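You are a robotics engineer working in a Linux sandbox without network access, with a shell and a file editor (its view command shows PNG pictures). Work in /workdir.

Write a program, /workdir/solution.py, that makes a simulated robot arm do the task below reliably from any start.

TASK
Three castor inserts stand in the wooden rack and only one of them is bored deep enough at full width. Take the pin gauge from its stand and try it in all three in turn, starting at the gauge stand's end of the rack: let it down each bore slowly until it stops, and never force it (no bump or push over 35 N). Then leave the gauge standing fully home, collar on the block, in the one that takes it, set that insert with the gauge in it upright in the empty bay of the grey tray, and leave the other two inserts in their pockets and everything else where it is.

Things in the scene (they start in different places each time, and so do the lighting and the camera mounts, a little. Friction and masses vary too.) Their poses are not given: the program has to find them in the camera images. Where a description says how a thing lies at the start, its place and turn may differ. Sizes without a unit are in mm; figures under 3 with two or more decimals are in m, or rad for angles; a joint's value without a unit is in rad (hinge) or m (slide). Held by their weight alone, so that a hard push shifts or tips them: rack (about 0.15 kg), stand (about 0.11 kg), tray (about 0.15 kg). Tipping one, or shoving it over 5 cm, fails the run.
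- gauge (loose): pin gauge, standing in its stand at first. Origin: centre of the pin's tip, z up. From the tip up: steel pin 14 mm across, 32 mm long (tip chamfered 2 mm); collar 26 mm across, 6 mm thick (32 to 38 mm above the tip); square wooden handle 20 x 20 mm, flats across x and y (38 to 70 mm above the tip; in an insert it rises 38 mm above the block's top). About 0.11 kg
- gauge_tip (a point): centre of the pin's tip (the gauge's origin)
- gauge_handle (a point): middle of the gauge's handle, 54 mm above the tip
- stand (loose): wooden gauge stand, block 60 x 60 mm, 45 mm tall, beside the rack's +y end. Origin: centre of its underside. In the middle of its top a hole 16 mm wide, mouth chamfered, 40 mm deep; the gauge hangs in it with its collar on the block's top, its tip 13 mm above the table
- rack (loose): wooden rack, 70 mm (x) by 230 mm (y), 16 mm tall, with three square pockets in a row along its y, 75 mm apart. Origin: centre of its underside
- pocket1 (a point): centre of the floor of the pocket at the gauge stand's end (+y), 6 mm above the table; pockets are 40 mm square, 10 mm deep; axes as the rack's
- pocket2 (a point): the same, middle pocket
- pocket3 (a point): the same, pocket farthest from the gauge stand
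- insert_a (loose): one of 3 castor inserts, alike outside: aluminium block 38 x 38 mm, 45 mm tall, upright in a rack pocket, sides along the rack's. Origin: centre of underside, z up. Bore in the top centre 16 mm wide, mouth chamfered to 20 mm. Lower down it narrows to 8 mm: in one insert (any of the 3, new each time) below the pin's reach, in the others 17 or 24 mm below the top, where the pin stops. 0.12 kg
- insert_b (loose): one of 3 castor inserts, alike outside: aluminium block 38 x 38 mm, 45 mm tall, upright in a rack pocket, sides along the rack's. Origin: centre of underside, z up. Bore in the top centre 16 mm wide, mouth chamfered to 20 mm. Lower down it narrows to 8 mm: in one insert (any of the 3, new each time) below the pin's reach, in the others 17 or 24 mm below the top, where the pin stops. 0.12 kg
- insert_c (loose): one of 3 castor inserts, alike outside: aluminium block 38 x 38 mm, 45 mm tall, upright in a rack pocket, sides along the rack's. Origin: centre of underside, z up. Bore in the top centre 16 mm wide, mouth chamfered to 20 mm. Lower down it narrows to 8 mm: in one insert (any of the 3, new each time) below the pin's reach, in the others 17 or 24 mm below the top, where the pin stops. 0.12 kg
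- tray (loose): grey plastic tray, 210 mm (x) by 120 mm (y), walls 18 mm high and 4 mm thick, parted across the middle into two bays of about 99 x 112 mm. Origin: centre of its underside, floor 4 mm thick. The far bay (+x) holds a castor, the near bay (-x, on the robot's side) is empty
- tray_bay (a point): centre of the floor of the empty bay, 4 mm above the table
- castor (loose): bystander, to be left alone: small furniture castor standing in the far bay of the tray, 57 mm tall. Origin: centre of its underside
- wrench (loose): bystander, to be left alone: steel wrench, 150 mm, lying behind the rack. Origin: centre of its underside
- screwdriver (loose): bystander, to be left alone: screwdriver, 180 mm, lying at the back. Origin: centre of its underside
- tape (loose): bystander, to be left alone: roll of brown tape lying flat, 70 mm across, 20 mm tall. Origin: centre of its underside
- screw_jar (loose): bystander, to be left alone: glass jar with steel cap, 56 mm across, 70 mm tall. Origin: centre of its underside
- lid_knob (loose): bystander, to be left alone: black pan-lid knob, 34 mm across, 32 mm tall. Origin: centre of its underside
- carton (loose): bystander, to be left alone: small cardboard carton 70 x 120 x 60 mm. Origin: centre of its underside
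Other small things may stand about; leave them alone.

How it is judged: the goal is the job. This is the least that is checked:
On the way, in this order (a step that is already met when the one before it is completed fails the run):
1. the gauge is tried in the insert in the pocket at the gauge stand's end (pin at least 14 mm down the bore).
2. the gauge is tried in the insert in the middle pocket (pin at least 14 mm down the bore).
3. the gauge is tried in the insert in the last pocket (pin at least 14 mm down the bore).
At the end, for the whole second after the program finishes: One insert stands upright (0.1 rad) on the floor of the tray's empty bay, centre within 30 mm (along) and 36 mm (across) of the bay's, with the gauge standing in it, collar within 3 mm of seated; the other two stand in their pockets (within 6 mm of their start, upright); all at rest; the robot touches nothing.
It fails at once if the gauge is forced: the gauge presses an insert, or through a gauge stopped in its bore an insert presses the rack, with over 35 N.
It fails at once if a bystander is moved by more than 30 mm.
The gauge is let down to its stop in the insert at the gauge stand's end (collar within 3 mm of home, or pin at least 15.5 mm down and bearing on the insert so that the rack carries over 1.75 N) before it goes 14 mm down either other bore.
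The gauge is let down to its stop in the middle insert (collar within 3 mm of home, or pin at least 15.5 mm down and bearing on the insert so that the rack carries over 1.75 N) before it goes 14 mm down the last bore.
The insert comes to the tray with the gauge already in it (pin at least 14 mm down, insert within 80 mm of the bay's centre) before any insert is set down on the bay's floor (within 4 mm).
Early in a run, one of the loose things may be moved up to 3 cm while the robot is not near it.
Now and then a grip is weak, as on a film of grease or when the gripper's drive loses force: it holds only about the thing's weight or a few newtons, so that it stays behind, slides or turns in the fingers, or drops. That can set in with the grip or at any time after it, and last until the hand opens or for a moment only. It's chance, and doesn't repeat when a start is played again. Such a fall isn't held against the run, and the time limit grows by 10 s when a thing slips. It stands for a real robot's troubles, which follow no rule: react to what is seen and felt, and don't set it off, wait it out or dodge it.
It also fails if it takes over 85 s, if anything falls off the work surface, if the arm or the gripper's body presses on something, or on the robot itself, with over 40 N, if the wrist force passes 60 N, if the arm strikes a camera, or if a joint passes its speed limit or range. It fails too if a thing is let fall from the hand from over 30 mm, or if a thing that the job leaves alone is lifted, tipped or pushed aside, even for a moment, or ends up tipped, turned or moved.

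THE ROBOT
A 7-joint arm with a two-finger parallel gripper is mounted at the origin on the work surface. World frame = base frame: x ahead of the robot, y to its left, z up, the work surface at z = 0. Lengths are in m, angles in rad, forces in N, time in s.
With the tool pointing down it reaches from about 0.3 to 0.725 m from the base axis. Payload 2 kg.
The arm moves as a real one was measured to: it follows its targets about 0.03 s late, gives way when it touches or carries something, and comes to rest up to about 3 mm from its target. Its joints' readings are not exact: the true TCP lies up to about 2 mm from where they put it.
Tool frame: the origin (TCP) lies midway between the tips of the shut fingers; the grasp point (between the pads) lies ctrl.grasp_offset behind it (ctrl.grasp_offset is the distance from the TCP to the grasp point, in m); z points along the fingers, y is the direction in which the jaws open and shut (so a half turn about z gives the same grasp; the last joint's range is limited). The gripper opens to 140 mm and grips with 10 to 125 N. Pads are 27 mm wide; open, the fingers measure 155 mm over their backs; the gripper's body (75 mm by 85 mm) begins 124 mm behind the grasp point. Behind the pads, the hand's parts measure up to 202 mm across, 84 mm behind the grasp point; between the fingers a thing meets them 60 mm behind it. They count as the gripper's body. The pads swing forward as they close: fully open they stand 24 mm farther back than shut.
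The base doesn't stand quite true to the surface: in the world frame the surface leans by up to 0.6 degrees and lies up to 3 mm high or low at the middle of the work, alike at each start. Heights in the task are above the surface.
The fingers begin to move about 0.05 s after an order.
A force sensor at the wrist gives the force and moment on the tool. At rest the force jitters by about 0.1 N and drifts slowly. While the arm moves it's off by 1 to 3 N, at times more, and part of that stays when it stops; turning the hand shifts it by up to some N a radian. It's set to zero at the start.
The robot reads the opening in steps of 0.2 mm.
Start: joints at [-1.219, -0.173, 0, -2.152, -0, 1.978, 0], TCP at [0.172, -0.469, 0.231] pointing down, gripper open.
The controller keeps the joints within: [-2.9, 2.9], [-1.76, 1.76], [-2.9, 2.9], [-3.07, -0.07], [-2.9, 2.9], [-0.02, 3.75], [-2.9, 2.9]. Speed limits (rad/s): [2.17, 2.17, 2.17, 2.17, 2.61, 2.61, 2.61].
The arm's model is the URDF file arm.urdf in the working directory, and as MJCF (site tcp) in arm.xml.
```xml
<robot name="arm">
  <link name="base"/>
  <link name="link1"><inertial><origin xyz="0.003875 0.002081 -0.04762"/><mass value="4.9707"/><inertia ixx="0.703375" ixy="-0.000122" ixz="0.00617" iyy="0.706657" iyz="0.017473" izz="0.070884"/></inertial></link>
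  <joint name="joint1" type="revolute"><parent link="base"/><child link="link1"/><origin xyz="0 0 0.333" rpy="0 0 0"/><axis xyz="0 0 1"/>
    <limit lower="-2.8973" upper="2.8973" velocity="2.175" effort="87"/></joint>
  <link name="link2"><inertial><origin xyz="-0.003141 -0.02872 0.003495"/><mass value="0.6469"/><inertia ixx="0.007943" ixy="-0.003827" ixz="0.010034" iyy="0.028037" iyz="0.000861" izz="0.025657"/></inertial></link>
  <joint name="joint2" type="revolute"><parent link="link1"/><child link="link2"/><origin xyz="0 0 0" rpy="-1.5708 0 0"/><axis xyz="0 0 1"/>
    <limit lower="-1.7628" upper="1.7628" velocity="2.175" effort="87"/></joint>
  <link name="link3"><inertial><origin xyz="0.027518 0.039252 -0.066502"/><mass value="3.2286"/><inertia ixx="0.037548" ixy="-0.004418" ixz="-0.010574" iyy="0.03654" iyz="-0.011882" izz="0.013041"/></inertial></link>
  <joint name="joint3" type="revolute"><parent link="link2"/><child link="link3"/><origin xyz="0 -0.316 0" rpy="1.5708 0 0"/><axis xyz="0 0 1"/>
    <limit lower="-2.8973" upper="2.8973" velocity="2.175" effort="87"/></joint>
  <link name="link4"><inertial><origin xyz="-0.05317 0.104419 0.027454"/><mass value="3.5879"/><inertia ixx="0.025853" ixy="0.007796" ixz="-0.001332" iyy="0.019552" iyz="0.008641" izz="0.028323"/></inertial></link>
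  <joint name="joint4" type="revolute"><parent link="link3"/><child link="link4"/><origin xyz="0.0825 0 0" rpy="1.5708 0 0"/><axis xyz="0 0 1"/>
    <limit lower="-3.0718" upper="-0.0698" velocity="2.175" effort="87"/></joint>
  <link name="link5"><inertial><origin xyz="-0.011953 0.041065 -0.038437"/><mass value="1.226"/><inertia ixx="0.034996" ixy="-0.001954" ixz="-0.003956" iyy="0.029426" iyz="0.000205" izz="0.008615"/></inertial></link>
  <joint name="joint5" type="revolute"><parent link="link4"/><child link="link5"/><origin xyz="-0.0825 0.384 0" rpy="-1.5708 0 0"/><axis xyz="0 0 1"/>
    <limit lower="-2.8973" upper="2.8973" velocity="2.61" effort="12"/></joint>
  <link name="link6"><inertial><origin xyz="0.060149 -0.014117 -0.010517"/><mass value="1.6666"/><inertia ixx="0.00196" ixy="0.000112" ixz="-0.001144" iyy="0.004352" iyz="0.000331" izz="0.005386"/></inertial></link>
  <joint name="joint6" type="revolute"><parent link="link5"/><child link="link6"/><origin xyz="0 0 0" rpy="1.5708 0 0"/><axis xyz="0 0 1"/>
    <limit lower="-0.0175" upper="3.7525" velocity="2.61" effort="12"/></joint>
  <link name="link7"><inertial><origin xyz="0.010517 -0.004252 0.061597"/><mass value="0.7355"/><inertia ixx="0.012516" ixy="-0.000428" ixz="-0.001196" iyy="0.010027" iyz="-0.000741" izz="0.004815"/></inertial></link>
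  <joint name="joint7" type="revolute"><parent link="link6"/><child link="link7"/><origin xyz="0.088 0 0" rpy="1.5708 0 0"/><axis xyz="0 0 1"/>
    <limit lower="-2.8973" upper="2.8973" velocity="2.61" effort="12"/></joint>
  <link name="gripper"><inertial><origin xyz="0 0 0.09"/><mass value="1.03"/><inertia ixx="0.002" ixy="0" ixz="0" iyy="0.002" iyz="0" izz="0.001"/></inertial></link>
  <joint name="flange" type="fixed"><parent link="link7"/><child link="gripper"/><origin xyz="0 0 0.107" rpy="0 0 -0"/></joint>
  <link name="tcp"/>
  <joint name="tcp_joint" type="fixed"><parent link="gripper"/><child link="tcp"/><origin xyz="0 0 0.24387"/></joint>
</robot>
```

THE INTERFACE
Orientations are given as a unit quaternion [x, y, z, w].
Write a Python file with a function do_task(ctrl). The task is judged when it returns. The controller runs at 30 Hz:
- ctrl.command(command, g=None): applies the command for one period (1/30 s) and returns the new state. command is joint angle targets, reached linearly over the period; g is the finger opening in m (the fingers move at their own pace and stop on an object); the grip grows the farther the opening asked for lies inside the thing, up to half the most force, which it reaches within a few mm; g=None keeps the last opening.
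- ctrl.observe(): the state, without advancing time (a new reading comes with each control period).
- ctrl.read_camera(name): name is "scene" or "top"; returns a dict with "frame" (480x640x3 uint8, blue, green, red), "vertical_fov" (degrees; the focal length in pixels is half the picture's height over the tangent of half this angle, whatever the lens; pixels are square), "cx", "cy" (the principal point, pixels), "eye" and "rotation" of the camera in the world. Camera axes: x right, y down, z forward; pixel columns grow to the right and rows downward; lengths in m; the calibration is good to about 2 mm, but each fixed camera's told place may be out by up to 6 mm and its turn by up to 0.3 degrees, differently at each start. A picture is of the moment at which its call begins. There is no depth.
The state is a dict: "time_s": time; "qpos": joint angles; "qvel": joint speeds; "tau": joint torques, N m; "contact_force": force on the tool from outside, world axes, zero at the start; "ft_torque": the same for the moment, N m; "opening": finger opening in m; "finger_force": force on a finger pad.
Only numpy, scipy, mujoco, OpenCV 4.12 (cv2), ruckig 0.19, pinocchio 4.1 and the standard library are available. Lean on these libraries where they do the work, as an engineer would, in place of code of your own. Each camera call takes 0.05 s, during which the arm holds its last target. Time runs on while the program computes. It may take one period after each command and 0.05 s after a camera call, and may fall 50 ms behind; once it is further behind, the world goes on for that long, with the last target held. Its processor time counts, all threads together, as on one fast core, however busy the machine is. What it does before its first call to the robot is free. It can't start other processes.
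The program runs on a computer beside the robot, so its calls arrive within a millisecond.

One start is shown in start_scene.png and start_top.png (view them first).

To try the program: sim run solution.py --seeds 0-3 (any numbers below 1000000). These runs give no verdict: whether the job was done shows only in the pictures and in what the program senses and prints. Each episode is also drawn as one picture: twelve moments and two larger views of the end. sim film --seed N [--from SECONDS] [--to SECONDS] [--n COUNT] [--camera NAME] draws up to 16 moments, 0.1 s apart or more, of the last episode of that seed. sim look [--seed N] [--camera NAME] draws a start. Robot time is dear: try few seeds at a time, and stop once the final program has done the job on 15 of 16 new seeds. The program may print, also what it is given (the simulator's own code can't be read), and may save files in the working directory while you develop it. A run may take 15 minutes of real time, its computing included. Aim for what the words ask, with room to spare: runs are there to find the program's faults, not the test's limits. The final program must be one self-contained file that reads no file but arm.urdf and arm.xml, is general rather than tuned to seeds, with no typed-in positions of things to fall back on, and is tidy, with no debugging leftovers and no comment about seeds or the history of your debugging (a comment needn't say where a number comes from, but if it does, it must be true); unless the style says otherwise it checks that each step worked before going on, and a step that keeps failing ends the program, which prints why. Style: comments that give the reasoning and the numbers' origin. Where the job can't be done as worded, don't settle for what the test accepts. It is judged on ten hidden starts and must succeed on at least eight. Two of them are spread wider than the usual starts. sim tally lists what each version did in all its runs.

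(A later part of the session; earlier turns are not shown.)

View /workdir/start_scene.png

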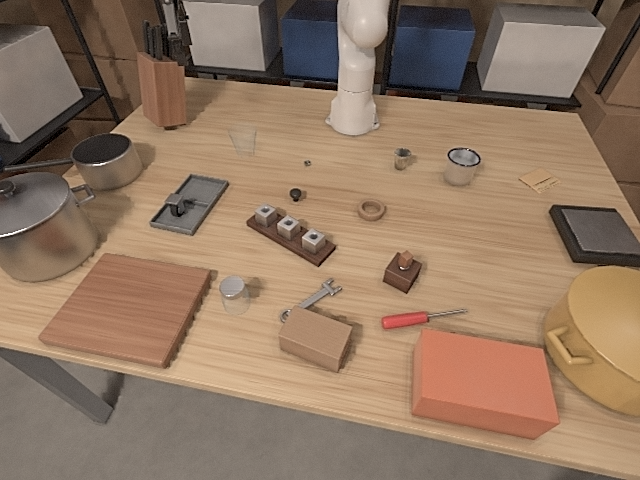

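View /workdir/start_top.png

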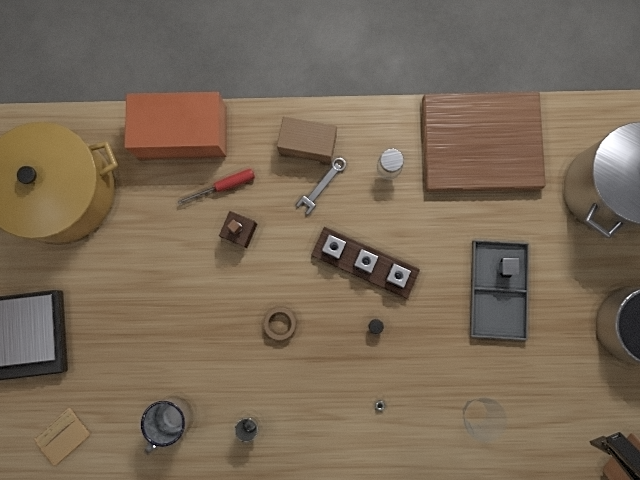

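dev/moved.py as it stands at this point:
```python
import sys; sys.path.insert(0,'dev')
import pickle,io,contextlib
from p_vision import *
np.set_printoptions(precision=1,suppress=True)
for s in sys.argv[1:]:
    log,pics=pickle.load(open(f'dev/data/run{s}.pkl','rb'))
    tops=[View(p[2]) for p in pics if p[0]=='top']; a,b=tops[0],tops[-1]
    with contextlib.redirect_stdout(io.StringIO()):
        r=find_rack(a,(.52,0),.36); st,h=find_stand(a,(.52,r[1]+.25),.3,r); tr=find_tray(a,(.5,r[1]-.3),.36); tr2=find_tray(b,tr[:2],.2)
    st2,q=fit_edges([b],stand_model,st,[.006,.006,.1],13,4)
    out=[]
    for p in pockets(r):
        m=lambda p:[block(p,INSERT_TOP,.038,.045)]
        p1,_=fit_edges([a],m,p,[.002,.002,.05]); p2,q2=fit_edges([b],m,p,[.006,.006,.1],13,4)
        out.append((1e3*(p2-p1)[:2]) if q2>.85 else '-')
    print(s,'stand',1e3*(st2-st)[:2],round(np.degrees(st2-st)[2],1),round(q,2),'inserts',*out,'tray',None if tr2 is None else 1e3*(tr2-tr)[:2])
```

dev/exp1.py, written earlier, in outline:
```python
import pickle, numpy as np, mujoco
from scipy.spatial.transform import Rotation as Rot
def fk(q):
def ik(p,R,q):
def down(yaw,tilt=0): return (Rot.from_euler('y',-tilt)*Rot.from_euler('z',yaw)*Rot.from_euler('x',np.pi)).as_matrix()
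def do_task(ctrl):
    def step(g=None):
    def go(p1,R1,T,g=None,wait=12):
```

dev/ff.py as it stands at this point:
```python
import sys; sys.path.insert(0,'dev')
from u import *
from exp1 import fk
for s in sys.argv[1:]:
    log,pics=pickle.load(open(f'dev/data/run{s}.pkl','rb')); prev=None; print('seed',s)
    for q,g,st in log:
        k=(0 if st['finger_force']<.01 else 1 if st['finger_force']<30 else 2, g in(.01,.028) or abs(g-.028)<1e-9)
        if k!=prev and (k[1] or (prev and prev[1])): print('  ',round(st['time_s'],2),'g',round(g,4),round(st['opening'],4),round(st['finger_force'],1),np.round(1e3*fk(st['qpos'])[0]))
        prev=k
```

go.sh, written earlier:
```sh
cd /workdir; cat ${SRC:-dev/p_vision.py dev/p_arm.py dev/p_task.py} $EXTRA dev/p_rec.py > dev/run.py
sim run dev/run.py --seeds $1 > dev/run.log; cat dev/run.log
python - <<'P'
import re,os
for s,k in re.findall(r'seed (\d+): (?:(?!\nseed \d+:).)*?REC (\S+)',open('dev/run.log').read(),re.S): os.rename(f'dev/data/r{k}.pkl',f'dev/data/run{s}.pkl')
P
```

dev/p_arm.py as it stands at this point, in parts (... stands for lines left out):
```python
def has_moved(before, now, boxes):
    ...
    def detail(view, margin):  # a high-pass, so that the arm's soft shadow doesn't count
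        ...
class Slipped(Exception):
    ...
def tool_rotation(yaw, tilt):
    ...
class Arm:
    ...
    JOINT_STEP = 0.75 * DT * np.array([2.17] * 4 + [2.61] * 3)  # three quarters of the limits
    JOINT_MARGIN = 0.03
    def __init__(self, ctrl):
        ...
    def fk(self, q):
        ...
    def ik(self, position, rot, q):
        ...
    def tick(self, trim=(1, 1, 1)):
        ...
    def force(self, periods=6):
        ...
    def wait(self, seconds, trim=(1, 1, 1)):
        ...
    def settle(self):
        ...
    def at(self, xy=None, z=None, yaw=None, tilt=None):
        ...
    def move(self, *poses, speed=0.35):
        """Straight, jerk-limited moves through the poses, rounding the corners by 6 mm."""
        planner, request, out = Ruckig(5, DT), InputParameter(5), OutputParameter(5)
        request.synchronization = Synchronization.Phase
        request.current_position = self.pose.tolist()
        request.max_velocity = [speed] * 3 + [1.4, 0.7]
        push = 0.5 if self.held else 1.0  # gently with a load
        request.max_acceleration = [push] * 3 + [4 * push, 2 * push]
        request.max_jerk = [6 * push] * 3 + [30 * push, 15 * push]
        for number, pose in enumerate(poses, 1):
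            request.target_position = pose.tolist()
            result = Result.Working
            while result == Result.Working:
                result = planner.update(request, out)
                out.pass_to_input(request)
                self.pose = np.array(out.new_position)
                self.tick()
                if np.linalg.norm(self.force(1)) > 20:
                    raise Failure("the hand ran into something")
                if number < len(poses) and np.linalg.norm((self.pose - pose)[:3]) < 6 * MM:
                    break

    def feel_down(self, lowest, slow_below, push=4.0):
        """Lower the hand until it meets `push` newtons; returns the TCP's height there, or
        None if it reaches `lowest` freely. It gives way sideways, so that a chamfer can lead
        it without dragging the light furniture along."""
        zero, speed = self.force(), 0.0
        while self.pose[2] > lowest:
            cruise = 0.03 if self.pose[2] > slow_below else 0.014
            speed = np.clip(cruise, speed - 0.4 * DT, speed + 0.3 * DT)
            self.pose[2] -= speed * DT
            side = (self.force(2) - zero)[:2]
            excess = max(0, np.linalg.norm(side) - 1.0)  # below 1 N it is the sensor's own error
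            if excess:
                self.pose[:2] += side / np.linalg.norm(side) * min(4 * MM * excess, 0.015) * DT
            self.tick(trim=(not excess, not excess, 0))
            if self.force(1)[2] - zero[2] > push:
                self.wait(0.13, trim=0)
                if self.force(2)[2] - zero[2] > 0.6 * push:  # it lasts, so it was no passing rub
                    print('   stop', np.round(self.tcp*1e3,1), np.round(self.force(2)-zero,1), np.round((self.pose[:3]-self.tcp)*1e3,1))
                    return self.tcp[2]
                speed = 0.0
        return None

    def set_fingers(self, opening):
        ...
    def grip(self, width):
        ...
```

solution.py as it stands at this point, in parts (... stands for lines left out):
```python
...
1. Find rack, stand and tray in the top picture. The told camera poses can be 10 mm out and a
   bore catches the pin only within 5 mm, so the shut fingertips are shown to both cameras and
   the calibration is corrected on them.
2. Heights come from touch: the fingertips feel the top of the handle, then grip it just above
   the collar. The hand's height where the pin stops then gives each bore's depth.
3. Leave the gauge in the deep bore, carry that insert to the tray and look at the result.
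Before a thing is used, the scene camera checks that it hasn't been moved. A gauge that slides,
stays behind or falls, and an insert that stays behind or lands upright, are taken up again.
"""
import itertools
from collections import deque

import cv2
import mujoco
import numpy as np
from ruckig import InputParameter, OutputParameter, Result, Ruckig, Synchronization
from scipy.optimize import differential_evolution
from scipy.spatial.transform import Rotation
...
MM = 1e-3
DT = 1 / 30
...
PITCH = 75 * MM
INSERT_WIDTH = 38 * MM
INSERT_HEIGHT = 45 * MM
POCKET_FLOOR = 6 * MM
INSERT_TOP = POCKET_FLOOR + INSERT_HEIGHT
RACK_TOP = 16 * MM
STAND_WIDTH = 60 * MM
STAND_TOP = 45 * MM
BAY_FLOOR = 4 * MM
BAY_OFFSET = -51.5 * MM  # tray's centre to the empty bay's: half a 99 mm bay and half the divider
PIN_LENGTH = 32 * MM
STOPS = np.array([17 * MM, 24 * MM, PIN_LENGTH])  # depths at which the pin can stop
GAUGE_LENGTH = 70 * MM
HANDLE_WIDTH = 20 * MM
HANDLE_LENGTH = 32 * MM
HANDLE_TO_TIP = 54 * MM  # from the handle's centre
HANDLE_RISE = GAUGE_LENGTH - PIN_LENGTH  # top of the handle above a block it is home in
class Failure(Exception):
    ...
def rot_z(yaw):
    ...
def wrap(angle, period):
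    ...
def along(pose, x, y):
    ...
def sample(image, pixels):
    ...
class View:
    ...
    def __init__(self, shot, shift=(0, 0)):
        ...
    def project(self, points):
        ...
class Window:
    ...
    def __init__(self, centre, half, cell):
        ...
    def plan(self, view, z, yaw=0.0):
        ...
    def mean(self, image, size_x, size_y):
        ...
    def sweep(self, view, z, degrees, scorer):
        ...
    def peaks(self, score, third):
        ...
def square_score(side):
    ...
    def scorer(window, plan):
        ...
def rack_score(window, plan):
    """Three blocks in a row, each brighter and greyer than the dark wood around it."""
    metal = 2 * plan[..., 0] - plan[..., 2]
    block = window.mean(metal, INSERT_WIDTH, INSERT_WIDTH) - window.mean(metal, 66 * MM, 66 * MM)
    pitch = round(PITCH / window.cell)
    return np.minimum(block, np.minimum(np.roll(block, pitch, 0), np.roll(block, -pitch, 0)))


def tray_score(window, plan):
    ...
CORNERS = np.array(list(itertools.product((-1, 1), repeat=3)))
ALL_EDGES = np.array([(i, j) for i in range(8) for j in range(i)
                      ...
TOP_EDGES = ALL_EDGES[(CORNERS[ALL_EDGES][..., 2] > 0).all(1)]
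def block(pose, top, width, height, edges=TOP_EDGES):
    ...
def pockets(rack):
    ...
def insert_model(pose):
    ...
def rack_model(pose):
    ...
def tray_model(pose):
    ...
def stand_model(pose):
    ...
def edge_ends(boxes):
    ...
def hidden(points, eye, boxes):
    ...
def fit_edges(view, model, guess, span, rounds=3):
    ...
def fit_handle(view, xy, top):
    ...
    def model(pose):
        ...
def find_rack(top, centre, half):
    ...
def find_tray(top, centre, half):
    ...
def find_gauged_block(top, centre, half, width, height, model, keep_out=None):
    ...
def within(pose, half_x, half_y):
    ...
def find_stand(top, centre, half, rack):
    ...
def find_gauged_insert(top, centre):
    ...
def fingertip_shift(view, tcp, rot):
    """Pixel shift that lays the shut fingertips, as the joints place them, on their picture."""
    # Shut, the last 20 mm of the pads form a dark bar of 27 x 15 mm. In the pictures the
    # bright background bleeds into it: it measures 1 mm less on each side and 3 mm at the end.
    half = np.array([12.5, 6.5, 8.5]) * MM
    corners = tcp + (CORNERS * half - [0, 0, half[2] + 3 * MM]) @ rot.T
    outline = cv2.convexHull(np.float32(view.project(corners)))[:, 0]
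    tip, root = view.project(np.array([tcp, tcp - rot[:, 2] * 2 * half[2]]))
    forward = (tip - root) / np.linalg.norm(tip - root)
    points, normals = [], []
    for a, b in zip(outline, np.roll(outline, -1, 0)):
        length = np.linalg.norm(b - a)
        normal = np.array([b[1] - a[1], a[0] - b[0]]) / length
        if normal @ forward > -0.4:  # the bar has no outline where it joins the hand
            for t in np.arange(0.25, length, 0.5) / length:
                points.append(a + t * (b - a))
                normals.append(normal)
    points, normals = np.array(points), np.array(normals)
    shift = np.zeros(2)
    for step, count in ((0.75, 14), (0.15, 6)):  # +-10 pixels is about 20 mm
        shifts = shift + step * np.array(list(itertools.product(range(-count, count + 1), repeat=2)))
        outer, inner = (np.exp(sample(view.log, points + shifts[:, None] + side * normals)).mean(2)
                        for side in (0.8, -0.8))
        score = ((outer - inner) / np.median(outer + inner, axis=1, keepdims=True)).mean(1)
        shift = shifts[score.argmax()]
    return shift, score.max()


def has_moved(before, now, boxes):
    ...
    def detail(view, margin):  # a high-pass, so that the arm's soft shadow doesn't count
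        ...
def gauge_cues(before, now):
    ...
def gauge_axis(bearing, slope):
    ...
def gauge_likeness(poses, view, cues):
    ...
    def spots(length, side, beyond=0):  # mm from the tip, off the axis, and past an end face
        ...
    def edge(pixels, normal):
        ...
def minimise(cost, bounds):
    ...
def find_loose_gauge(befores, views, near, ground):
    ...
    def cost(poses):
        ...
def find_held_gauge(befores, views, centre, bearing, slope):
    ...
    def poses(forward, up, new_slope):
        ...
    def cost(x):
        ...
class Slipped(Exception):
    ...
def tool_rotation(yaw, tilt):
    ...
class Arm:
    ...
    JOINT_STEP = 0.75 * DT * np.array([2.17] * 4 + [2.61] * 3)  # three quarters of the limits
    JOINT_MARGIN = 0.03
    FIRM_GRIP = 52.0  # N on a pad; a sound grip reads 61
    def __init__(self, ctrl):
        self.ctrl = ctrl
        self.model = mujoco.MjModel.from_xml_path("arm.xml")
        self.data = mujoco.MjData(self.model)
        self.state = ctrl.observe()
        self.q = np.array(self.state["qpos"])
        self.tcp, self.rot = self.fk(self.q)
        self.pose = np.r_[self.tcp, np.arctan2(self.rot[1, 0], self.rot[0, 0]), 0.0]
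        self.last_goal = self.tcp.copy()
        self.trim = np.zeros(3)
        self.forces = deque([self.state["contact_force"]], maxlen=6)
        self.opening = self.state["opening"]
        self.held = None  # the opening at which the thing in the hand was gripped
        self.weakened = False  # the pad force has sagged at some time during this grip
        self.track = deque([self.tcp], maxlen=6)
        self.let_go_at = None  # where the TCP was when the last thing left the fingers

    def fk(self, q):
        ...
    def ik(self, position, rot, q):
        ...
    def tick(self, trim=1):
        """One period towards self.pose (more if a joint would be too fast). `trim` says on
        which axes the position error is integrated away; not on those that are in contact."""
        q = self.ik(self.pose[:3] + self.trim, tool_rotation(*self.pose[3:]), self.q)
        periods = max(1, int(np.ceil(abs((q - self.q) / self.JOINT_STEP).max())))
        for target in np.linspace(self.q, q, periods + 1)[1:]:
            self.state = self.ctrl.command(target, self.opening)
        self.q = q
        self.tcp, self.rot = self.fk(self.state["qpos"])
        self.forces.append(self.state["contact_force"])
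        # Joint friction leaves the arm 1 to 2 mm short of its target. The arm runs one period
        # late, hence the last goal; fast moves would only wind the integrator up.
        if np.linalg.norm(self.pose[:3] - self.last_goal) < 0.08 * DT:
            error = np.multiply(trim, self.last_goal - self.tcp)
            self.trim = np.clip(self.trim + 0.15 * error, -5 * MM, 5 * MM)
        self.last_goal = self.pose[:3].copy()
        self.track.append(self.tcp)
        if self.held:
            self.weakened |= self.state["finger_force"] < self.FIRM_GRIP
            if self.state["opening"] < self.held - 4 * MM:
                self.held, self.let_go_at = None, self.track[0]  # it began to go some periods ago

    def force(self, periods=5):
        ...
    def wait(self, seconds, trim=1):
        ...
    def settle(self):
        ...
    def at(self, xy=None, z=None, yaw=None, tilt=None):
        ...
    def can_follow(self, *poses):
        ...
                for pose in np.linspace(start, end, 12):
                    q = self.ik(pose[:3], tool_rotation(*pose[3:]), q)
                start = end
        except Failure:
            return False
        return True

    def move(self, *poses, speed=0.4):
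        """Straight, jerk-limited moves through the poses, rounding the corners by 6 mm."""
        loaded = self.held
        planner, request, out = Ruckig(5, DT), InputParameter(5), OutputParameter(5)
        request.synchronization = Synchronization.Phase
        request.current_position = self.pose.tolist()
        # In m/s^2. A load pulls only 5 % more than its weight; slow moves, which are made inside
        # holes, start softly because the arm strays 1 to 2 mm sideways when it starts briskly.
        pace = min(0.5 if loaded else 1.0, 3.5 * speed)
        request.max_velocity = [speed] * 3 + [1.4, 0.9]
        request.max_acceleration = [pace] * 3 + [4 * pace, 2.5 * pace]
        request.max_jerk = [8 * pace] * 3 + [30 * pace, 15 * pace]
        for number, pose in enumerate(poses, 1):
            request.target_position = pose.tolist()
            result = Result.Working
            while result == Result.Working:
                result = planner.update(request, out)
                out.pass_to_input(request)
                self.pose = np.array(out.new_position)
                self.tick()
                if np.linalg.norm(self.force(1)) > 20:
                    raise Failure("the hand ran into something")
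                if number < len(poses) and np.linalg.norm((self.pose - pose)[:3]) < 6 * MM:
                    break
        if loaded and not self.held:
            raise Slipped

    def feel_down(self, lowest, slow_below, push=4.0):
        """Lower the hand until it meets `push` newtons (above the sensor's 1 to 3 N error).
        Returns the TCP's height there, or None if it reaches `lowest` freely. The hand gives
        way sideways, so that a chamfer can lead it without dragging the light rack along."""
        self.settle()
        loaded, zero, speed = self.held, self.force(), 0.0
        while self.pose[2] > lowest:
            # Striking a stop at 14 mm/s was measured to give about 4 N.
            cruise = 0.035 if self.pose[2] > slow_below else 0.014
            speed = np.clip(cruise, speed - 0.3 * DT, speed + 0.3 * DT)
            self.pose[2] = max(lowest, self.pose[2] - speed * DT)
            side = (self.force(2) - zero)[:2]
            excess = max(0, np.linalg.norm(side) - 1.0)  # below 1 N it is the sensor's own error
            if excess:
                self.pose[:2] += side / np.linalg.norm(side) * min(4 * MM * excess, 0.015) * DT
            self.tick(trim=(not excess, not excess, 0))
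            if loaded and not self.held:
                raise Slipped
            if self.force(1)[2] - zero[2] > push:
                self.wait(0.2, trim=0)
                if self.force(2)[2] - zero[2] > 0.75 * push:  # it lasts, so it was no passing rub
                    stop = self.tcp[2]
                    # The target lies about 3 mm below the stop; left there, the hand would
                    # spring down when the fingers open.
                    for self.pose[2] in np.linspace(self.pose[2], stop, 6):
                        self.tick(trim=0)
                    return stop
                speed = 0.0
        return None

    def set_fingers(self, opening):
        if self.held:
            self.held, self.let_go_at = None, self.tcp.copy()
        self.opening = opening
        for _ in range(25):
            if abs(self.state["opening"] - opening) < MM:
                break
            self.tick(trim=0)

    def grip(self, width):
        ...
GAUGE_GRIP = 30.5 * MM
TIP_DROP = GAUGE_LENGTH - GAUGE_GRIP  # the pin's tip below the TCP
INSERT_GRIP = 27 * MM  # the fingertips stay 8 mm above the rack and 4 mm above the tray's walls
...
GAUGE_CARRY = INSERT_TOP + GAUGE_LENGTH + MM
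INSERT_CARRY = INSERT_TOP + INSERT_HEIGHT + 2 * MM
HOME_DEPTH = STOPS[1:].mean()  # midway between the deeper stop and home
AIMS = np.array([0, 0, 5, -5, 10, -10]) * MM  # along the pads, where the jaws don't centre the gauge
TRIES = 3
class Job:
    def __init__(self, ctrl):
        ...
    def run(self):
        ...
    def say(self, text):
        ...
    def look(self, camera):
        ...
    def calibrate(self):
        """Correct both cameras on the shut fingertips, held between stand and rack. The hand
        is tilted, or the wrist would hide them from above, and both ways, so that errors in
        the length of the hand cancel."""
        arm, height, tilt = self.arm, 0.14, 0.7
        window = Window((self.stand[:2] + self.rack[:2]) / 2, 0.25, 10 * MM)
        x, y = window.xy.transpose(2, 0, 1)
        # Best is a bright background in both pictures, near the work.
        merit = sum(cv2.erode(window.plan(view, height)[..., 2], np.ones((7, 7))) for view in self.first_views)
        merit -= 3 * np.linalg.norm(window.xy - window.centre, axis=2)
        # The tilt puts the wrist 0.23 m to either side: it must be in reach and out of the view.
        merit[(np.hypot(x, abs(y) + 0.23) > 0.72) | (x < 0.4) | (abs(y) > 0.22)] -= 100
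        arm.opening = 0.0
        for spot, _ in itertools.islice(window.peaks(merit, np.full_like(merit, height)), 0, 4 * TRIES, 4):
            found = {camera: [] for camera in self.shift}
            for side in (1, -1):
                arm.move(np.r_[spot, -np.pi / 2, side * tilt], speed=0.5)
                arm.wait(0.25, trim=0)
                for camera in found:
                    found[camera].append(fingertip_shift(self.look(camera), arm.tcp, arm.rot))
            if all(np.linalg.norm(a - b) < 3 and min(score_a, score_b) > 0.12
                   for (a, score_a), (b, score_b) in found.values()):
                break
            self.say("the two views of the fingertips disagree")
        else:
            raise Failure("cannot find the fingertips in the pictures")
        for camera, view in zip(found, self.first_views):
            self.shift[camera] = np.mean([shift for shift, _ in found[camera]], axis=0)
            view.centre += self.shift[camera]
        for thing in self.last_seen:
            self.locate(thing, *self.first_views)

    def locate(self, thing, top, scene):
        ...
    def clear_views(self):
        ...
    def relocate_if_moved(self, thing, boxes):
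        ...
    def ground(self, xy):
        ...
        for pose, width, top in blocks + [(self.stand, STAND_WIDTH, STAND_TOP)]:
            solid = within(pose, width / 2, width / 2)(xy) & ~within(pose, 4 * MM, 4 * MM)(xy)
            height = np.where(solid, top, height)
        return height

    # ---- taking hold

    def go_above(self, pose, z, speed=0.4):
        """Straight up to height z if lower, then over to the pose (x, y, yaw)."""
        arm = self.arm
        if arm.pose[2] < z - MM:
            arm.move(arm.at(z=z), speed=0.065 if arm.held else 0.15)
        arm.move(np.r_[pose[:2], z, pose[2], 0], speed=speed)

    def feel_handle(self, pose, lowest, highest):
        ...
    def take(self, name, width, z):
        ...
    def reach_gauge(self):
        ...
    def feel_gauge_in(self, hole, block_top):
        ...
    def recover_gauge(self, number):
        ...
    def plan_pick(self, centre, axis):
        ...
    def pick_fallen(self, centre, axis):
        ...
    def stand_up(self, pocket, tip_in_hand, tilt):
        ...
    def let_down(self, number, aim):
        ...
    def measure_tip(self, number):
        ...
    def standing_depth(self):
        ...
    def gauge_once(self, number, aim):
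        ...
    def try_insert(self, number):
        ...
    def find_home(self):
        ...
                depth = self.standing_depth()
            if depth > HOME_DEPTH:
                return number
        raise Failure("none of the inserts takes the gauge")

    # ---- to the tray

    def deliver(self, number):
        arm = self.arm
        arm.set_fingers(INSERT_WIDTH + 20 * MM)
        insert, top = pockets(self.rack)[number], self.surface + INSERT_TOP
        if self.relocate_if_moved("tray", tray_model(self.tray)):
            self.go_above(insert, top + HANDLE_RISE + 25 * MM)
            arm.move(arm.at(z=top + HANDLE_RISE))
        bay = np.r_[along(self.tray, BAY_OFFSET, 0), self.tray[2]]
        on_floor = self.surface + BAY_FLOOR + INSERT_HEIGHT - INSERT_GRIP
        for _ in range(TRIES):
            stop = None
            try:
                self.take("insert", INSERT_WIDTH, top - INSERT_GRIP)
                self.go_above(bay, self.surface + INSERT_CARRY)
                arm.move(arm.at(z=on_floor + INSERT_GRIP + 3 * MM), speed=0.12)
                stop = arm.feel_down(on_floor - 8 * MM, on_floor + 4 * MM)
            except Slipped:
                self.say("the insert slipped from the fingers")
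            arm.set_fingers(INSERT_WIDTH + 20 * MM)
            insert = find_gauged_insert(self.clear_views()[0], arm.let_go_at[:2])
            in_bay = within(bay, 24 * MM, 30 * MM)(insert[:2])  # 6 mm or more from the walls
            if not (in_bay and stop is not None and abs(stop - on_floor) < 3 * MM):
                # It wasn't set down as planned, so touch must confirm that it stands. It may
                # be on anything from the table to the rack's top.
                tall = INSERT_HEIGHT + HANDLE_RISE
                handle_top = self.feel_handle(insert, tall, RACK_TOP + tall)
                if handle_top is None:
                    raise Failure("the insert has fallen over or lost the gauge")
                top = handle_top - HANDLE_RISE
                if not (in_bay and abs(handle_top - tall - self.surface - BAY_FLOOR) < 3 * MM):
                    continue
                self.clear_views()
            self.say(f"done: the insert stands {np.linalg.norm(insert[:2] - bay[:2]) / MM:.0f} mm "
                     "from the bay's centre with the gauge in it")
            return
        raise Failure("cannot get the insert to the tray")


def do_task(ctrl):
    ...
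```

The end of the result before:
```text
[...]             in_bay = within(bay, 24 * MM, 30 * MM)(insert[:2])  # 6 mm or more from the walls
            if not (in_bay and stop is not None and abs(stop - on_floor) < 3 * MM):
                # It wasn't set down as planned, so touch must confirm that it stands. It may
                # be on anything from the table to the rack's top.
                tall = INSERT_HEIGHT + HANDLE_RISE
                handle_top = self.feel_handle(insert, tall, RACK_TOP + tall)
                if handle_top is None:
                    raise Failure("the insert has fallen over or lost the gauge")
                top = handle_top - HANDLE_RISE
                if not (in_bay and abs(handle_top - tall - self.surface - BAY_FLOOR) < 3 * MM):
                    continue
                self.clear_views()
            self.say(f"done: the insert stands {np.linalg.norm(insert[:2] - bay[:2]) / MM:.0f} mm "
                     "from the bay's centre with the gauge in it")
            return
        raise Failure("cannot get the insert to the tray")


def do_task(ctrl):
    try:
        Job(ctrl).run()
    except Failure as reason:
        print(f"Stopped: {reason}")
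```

```bash
cd /workdir; python - <<'E'
s=open('solution.py').read()
def rep(x,y):
    global s
    assert s.count(x)==1,x
    s=s.replace(x,y)
rep("        self.track = deque(","        self.lost = False  # a thing has left the fingers and the caller hasn't been told yet\n        self.track = deque(")
rep("self.held, self.let_go_at = None, self.track[0]  # it began to go some periods ago\n","""self.held, self.lost = None, True
                self.let_go_at = self.track[0]  # it began to go some periods ago

    def check_load(self):
        if self.lost:
            self.lost = False
            raise Slipped
""")
rep("        loaded = self.held\n","")
rep("0.5 if loaded else","0.5 if self.held else")
rep("""                    break
        if loaded and not self.held:
            raise Slipped
""","""                    break
        self.check_load()  # only now, as going on empty is gentler than a dead stop
""")
rep("loaded, zero, speed = self.held, self.force(), 0.0","zero, speed = self.force(), 0.0")
rep("""            if loaded and not self.held:
                raise Slipped
""","            self.check_load()\n")
rep("        self.opening = opening\n","        self.opening, self.lost = opening, False\n")
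rep("A load pulls only 5 % more than its weight; slow moves, which are made inside\n        # holes,","With a load, a twentieth of gravity. Slow moves, which are made inside\n        # holes,")
rep("In the pictures the\n    # bright background bleeds into it: it measures 1 mm less on each side and 3 mm at the end.","In the pictures it\n    # measures about 1 mm less on each side and 3 mm less at the end.")
rep("""    block = window.mean(metal,""","""    one = window.mean(metal,""")
rep("np.minimum(block, np.minimum(np.roll(block, pitch, 0), np.roll(block, -pitch, 0)))","np.minimum(one, np.minimum(np.roll(one, pitch, 0), np.roll(one, -pitch, 0)))")
rep("    def deliver(self, number):\n",'    def deliver(self, number):\n        """Carry the insert with the gauge to the empty bay, and check that it stands there."""\n')
open('solution.py','w').write(s)
E
sed -n 324,745p solution.py | awk 'length>118{print "LONG",NR}'; SRC=solution.py EXTRA=dev/x_slip.py bash dev/go.sh 9-10 | grep -v -e drawn -e REC -e printed; python dev/moved.py 9 10; sim run solution.py --seeds 100-103 | tee dev/final1.log
```

```text
seed 9: ran (49.65 s, 4.42 s of it while the program computed)
  peaks (forces smoothed over 0.04 s; joint_speed as a share of its limit): {'wrist_N': 7.78, 'joint_speed': 0.71}
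      9.4 s  gauge found in its stand; the surface is at +0.4 mm
     18.4 s  insert 1: the pin stops 17.6 mm down
       FAKE gdrop 19.8
     20.5 s  the gauge slipped from the fingers
     20.5 s  the gauge has fallen over; picking it up
    Stopped: cannot pick up the fallen gauge
seed 10: ran (19.42 s, 1.43 s of it while the program computed)
  peaks (forces smoothed over 0.04 s; joint_speed as a share of its limit): {'wrist_N': 5.14, 'joint_speed': 0.72}
      9.7 s  gauge found in its stand; the surface is at +0.2 mm
       FAKE gdrop 14.7
     15.4 s  the gauge slipped from the fingers
     15.4 s  the gauge has fallen over; picking it up
    Stopped: the gauge has fallen where the hand cannot get at it
2 run
9 stand [-0.4  0.4] -0.4 0.8 inserts [-0.3  0.1] [0. 2.] [ 0.  -0.4] tray [0. 0.]
10 stand [-0.4  1. ] -1.0 0.64 inserts [ 0.6 -1.5] [ 0.  -0.4] [ 0. -1.] tray [0. 0.]
seed 100: ran (43.78 s, 0.47 s of it while the program computed)
  peaks (forces smoothed over 0.04 s; joint_speed as a share of its limit): {'wrist_N': 4.78, 'joint_speed': 0.71}
  printed:
      9.6 s  gauge found in its stand; the surface is at +0.5 mm
     19.1 s  insert 1: the pin stops 25.0 mm down
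     24.8 s  insert 2: the pin stops 18.0 mm down
     31.7 s  insert 3: the pin stops 32.8 mm down
     42.4 s  done: the insert stands 0 mm from the bay's centre with the gauge in it
seed 101: ran (49.81 s, 0.41 s of it while the program computed)
  peaks (forces smoothed over 0.04 s; joint_speed as a share of its limit): {'wrist_N': 5.01, 'joint_speed': 0.7}
  printed:
      9.6 s  gauge found in its stand; the surface is at +0.2 mm
     18.5 s  insert 1: the pin stops 17.1 mm down
     25.0 s  insert 2: the pin stops 32.1 mm down
     31.1 s  insert 3: the pin stops 24.3 mm down
     37.8 s  insert 2: the pin stops 32.0 mm down
     48.4 s  done: the insert stands 0 mm from the bay's centre with the gauge in it
seed 102: ran (43.88 s, 0.47 s of it while the program computed)
  peaks (forces smoothed over 0.04 s; joint_speed as a share of its limit): {'wrist_N': 5.24, 'joint_speed': 0.79}
  printed:
      9.3 s  gauge found in its stand; the surface is at -0.1 mm
     18.5 s  insert 1: the pin stops 17.3 mm down
     24.4 s  insert 2: the pin stops 24.5 mm down
     31.1 s  insert 3: the pin stops 32.4 mm down
     42.5 s  done: the insert stands 1 mm from the bay's centre with the gauge in it
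seed 103: ran (52.24 s, 0.46 s of it while the program computed)
  peaks (forces smoothed over 0.04 s; joint_speed as a share of its limit): {'wrist_N': 6.07, 'joint_speed': 0.92}
  printed:
     10.5 s  gauge found in its stand; the surface is at +0.3 mm
     19.6 s  insert 1: the pin stops 16.9 mm down
     25.7 s  insert 2: the pin stops 23.8 mm down
     32.6 s  insert 3: the pin stops 31.6 mm down
     36.7 s  no firm grip on the insert; gripping again
     40.5 s  no firm grip on the insert; gripping again
     50.8 s  done: the insert stands 1 mm from the bay's centre with the gauge in it
seed 100 drawn, picture: /workdir/pics/film_52_100.png
seed 101 drawn, picture: /workdir/pics/film_52_101.png
seed 102 drawn, picture: /workdir/pics/film_52_102.png
seed 103 drawn, picture: /workdir/pics/film_52_103.png
4 run
```

```bash
cd /workdir; cat > dev/t10.py <<'E'
import sys; sys.path.insert(0,'.'); sys.path.insert(0,'dev')
from solution import *
import solution, pickle
from exp1 import fk
np.set_printoptions(precision=3,suppress=True)
ims=[]
for s in sys.argv[1:]:
    log,pics=pickle.load(open(f'dev/data/run{s}.pkl','rb'))
    L={n:[p for p in pics if p[0]==n] for n in('top','scene')}
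    sh={n:np.mean([fingertip_shift(View(p[2]),*fk(p[1]['qpos']))[0] for p in L[n][1:3]],0) for n in L}
    first=[View(L[n][0][2],sh[n]) for n in L]
    J=Job.__new__(Job); J.rack=find_rack(first[0],(.5,0),.42); J.stand,_=find_stand(first[0],(.5,J.rack[1]+.27),.33,J.rack); print('rack',J.rack)
    for tp in L['top'][3:]:
        if fk(tp[1]['qpos'])[0][2]<.2: continue
        sc=min(L['scene'],key=lambda p:abs(p[1]['time_s']-tp[1]['time_s']-.05)); vs=[View(tp[2],sh['top']),View(sc[2],sh['scene'])]
        near=[fk(st['qpos'])[0] for q,g,st in log if st['finger_force']>30 and st['opening']>.012 and st['time_s']<tp[1]['time_s']][-1][:2]
        try: c,ax=find_loose_gauge(first,vs,near,J.ground)
        except Failure: print('none'); continue
        print(s,tp[1]['time_s'],c,ax)
        for v in vs:
            u=v.project(c-.02*ax).astype(int); k=5
            im=cv2.resize(np.uint8((np.exp(v.log)-20)[u[1]-36:u[1]+36,u[0]-36:u[0]+36].clip(0,255)),None,fx=k,fy=k,interpolation=cv2.INTER_CUBIC)
            for t in (-54,-22,-16,0,16): cv2.circle(im,np.round((v.project(c+ax*t*MM)-u+36.5)*k).astype(int).tolist(),2,(0,255,0),-1)
            ims.append(im)
ims+=[ims[0]*0]*(-len(ims)%4)
cv2.imwrite('dev/m.png',np.vstack([np.hstack(ims[i:i+4]) for i in range(0,len(ims),4)]))
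E
python dev/t10.py 9 10; python dev/ff.py 9 | tail -12; python - <<'E'
import pickle,numpy as np
lim=np.array([2.17]*4+[2.61]*3)
for s in range(14):
    log,_=pickle.load(open(f'dev/data/run{s}.pkl','rb')); v=np.array([abs(x[2]['qvel'])/lim for x in log]); i=np.unravel_index(v.argmax(),v.shape); print(s,round(log[i[0]][2]['time_s'],1),'joint',i[1]+1,v.max().round(2),end=' | ')
E
```

View /workdir/dev/m.png

View /workdir/pics/film_52_103.png

```text
rack [0.555 0.073 0.147]
9 22.075 [0.579 0.043 0.054] [0.675 0.443 0.591]
9 32.1583 [0.574 0.045 0.046] [0.883 0.131 0.45 ]
9 41.2833 [0.574 0.045 0.046] [0.882 0.132 0.452]
rack [0.543 0.081 0.059]
10 16.9333 [0.555 0.24  0.014] [ 0.983  0.143 -0.116]
   29.26 g 0.01 0.0106 0.0 [577.  41.  59.]
   29.32 g 0.01 0.0099 0.0 [577.  41.  59.]
   29.39 g 0.042 0.0099 0.1 [577.  42.  59.]
   37.85 g 0.028 0.0322 0.0 [572.  45.  57.]
   37.88 g 0.027 0.0286 0.0 [572.  45.  58.]
   38.25 g 0.01 0.0173 0.1 [572.  45.  57.]
   38.45 g 0.042 0.0106 13.0 [572.  45.  58.]
   47.58 g 0.028 0.0322 0.0 [572.  44.  58.]
   47.62 g 0.027 0.0286 0.0 [572.  44.  58.]
   47.98 g 0.01 0.0173 0.0 [572.  44.  58.]
   48.02 g 0.01 0.0146 0.3 [572.  44.  58.]
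   48.18 g 0.042 0.0106 13.0 [572.  44.  58.]
0 5.9 joint 7 0.71 | 1 46.4 joint 4 0.78 | 2 55.5 joint 4 0.78 | 3 58.1 joint 2 0.72 | 4 42.2 joint 2 0.79 | 5 39.1 joint 2 0.74 | 6 7.1 joint 7 0.71 | 7 6.2 joint 7 0.72 | 8 36.5 joint 2 0.79 | 9 40.0 joint 4 0.72 | 10 6.1 joint 7 0.72 | 11 27.4 joint 4 0.76 | 12 17.8 joint 7 0.72 | 13 73.2 joint 2 0.79 |
```

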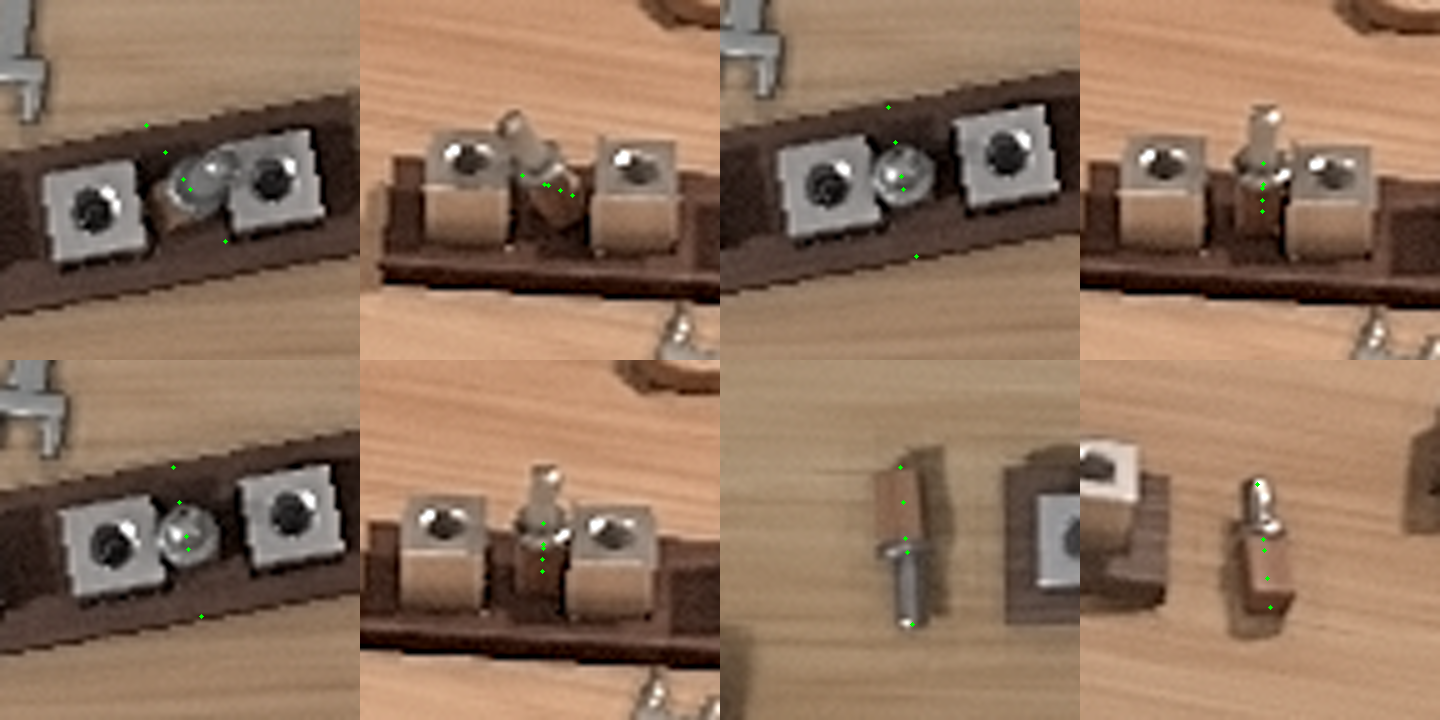

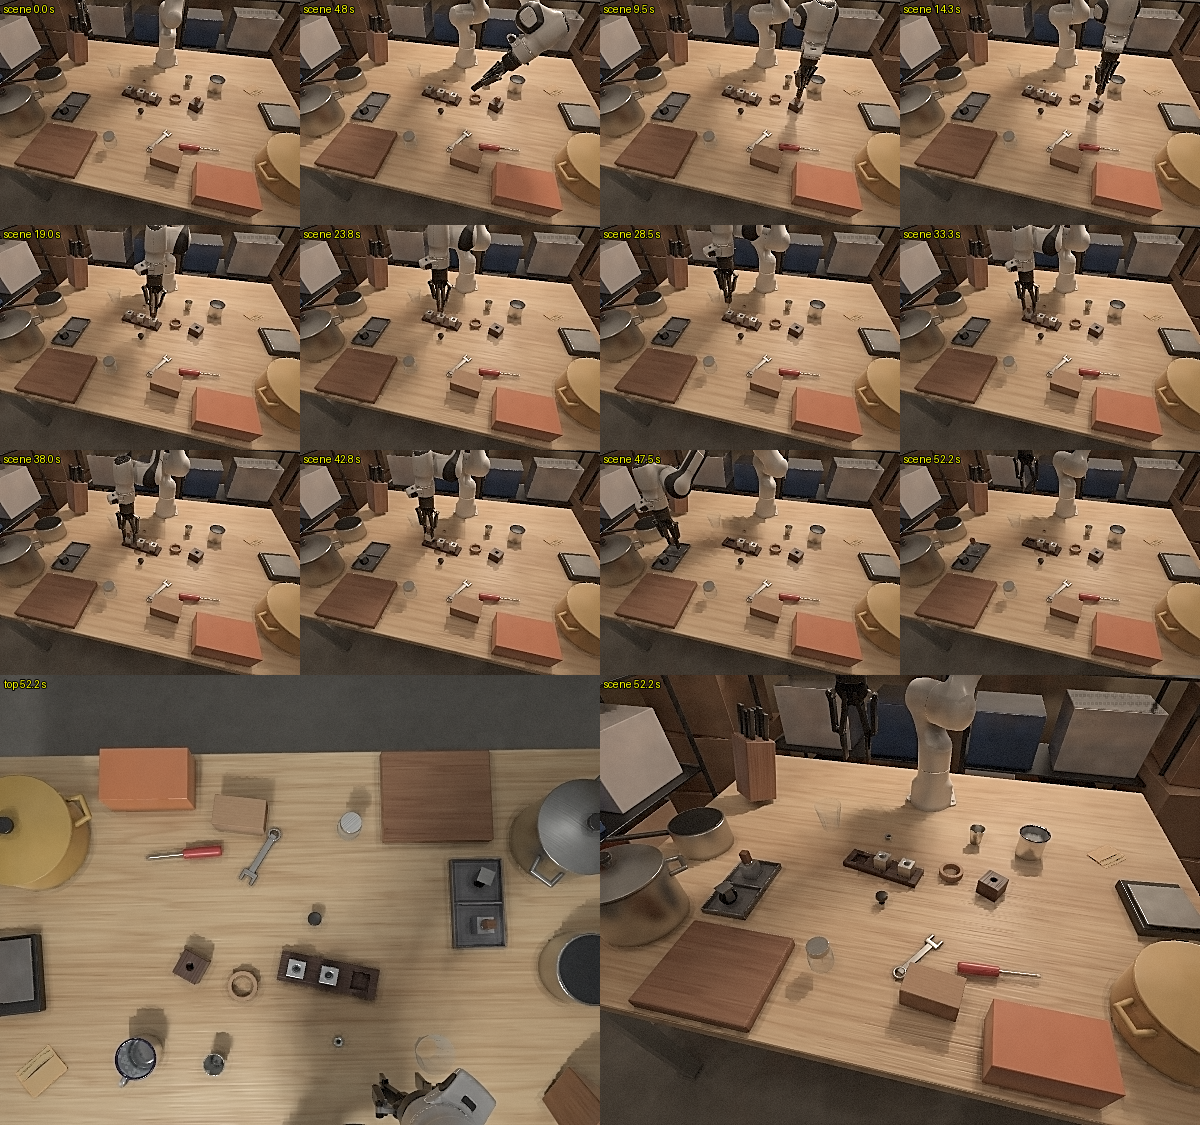

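```bash
cd /workdir; python - <<'E'
s=open('solution.py').read()
def rep(x,y):
    global s
    assert s.count(x)==1,x
    s=s.replace(x,y)
rep("def move(self, *poses, speed=0.4)","def move(self, *poses, speed=0.28)")
rep("def go_above(self, pose, z, speed=0.4)","def go_above(self, pose, z)")
rep("pose[2], 0], speed=speed)","pose[2], 0])")
rep("side * tilt], speed=0.5)","side * tilt], speed=0.36)")
rep("[1.4, 0.9]","[1.2, 0.8]")
rep("stays behind or falls, and an insert that stays behind or lands upright, are taken up again.","stays behind or falls on its side, and an insert that stays behind or lands upright, are taken\nup again; anything else ends the program, which says why.")
open('solution.py','w').write(s)
E
cat > dev/kin.py <<'E'
import sys; sys.path.insert(0,'.')
from solution import *
lim=np.array([2.17]*4+[2.61]*3)
class C:
    def __init__(s): s.q=np.array([-1.219,-.173,0,-2.152,0,1.978,0]); s.v=0; s.t=0
    def observe(s): return dict(qpos=s.q,contact_force=np.zeros(3),opening=.1,time_s=s.t,finger_force=0)
    def command(s,q,g): s.v=max(s.v,(abs(q-s.q)*30/lim).max()); s.q=q; s.t+=DT; return s.observe()
r=np.random.default_rng(0); out=[]
def pt(x,y):
    while 1:
        p=np.array([r.uniform(*x),r.uniform(*y)])
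        if .32<np.hypot(*p)<.74: return p
for k in range(60):
    c=C(); a=Arm(c); J=Job.__new__(Job); J.arm=a; J.look=lambda n:None; v=[]
    while 1:
        sp=pt((.4,.68),(-.05,.22))
        if np.hypot(sp[0],abs(sp[1])+.23)<.72: break
    st,rk,tr=pt((.3,.7),(.08,.42)),pt((.35,.72),(-.25,.25)),pt((.3,.6),(-.5,-.12))
    try:
        for f in (lambda:a.move(np.r_[sp,.14,-np.pi/2,.7],speed=.36),lambda:a.move(np.r_[sp,.14,-np.pi/2,-.7],speed=.36),lambda:J.go_above(np.r_[st,r.uniform(-.78,.78)],.108),J.clear_views,lambda:J.go_above(np.r_[st,0],.108),lambda:J.go_above(np.r_[rk,r.uniform(-1,1)],.122),lambda:a.move(a.at(z=.024),speed=.1),lambda:J.go_above(np.r_[tr,r.uniform(-.6,.6)],.098),lambda:a.move(a.at(z=.022),speed=.1),J.clear_views):
            c.v=0; f(); v.append(c.v)
        out.append(v)
    except Failure as e: print(k,len(v),e,sp,st,rk,tr)
print(np.max(out,0).round(2))
E
python dev/kin.py; sim run solution.py --seeds 200-207 | tee dev/final2.log
```

```text
[0.41 0.48 0.75 0.74 0.74 0.7  0.13 0.72 0.14 0.74]
seed 200: ran (44.29 s, 0.44 s of it while the program computed)
  peaks (forces smoothed over 0.04 s; joint_speed as a share of its limit): {'wrist_N': 5.47, 'joint_speed': 0.71}
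  printed:
     10.2 s  gauge found in its stand; the surface is at -0.1 mm
     19.7 s  insert 1: the pin stops 24.2 mm down
     25.3 s  insert 2: the pin stops 17.2 mm down
     31.7 s  insert 3: the pin stops 31.9 mm down
     42.9 s  done: the insert stands 2 mm from the bay's centre with the gauge in it
seed 201: ran (57.78 s, 0.55 s of it while the program computed)
  peaks (forces smoothed over 0.04 s; joint_speed as a share of its limit): {'wrist_N': 7.25, 'joint_speed': 0.74}
  printed:
      9.6 s  gauge found in its stand; the surface is at +0.3 mm
     19.1 s  insert 1: the pin stops 24.1 mm down
     26.0 s  insert 2: the pin stops 31.7 mm down
     31.6 s  insert 3: the pin stops 16.7 mm down
     38.4 s  insert 2: the pin stops 31.7 mm down
     56.4 s  done: the insert stands 1 mm from the bay's centre with the gauge in it
seed 202: ran (44.69 s, 0.38 s of it while the program computed)
  peaks (forces smoothed over 0.04 s; joint_speed as a share of its limit): {'wrist_N': 5.57, 'joint_speed': 0.7}
  printed:
     10.0 s  gauge found in its stand; the surface is at -0.2 mm
     19.9 s  insert 1: the pin stops 24.2 mm down
     25.8 s  insert 2: the pin stops 17.2 mm down
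     32.3 s  insert 3: the pin stops 32.1 mm down
     43.3 s  done: the insert stands 2 mm from the bay's centre with the gauge in it
seed 203: ran (44.19 s, 0.41 s of it while the program computed)
  peaks (forces smoothed over 0.04 s; joint_speed as a share of its limit): {'wrist_N': 5.56, 'joint_speed': 0.69}
  printed:
      9.6 s  gauge found in its stand; the surface is at +1.0 mm
     18.5 s  insert 1: the pin stops 17.5 mm down
     24.5 s  insert 2: the pin stops 24.6 mm down
     31.4 s  insert 3: the pin stops 32.4 mm down
     42.8 s  done: the insert stands 2 mm from the bay's centre with the gauge in it
seed 204: ran (52.78 s, 0.31 s of it while the program computed)
  peaks (forces smoothed over 0.04 s; joint_speed as a share of its limit): {'wrist_N': 6.03, 'joint_speed': 0.73}
  printed:
     10.4 s  gauge found in its stand; the surface is at -0.0 mm
     20.4 s  insert 1: the pin stops 32.2 mm down
     26.1 s  insert 2: the pin stops 17.4 mm down
     32.1 s  insert 3: the pin stops 24.6 mm down
     39.2 s  insert 1: the pin stops 32.3 mm down
     51.4 s  done: the insert stands 1 mm from the bay's centre with the gauge in it
seed 205: ran (51.25 s, 0.38 s of it while the program computed)
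  peaks (forces smoothed over 0.04 s; joint_speed as a share of its limit): {'wrist_N': 5.14, 'joint_speed': 0.74}
  printed:
     10.3 s  gauge found in its stand; the surface is at -0.7 mm
     19.2 s  insert 1: the pin stops 16.9 mm down
     25.9 s  insert 2: the pin stops 31.6 mm down
     32.0 s  insert 3: the pin stops 23.8 mm down
     38.6 s  insert 2: the pin stops 31.7 mm down
     49.9 s  done: the insert stands 1 mm from the bay's centre with the gauge in it
seed 206: ran (43.89 s, 0.47 s of it while the program computed)
  peaks (forces smoothed over 0.04 s; joint_speed as a share of its limit): {'wrist_N': 5.16, 'joint_speed': 0.74}
  printed:
      9.9 s  gauge found in its stand; the surface is at +0.0 mm
     19.1 s  insert 1: the pin stops 17.2 mm down
     25.0 s  insert 2: the pin stops 24.2 mm down
     31.9 s  insert 3: the pin stops 31.9 mm down
     42.5 s  done: the insert stands 2 mm from the bay's centre with the gauge in it
seed 207: ran (50.85 s, 0.32 s of it while the program computed)
  peaks (forces smoothed over 0.04 s; joint_speed as a share of its limit): {'wrist_N': 5.54, 'joint_speed': 0.69}
  printed:
      9.7 s  gauge found in its stand; the surface is at -0.6 mm
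     19.6 s  insert 1: the pin stops 23.9 mm down
     26.2 s  insert 2: the pin stops 31.7 mm down
     31.9 s  insert 3: the pin stops 16.8 mm down
     38.3 s  insert 2: the pin stops 31.7 mm down
     49.5 s  done: the insert stands 1 mm from the bay's centre with the gauge in it
seed 200 drawn, picture: /workdir/pics/film_60_200.png
seed 201 drawn, picture: /workdir/pics/film_60_201.png
seed 202 drawn, picture: /workdir/pics/film_60_202.png
seed 203 drawn, picture: /workdir/pics/film_60_203.png
seed 204 drawn, picture: /workdir/pics/film_60_204.png
seed 205 drawn, picture: /workdir/pics/film_60_205.png
seed 206 drawn, picture: /workdir/pics/film_60_206.png
seed 207 drawn, picture: /workdir/pics/film_60_207.png
8 run
```

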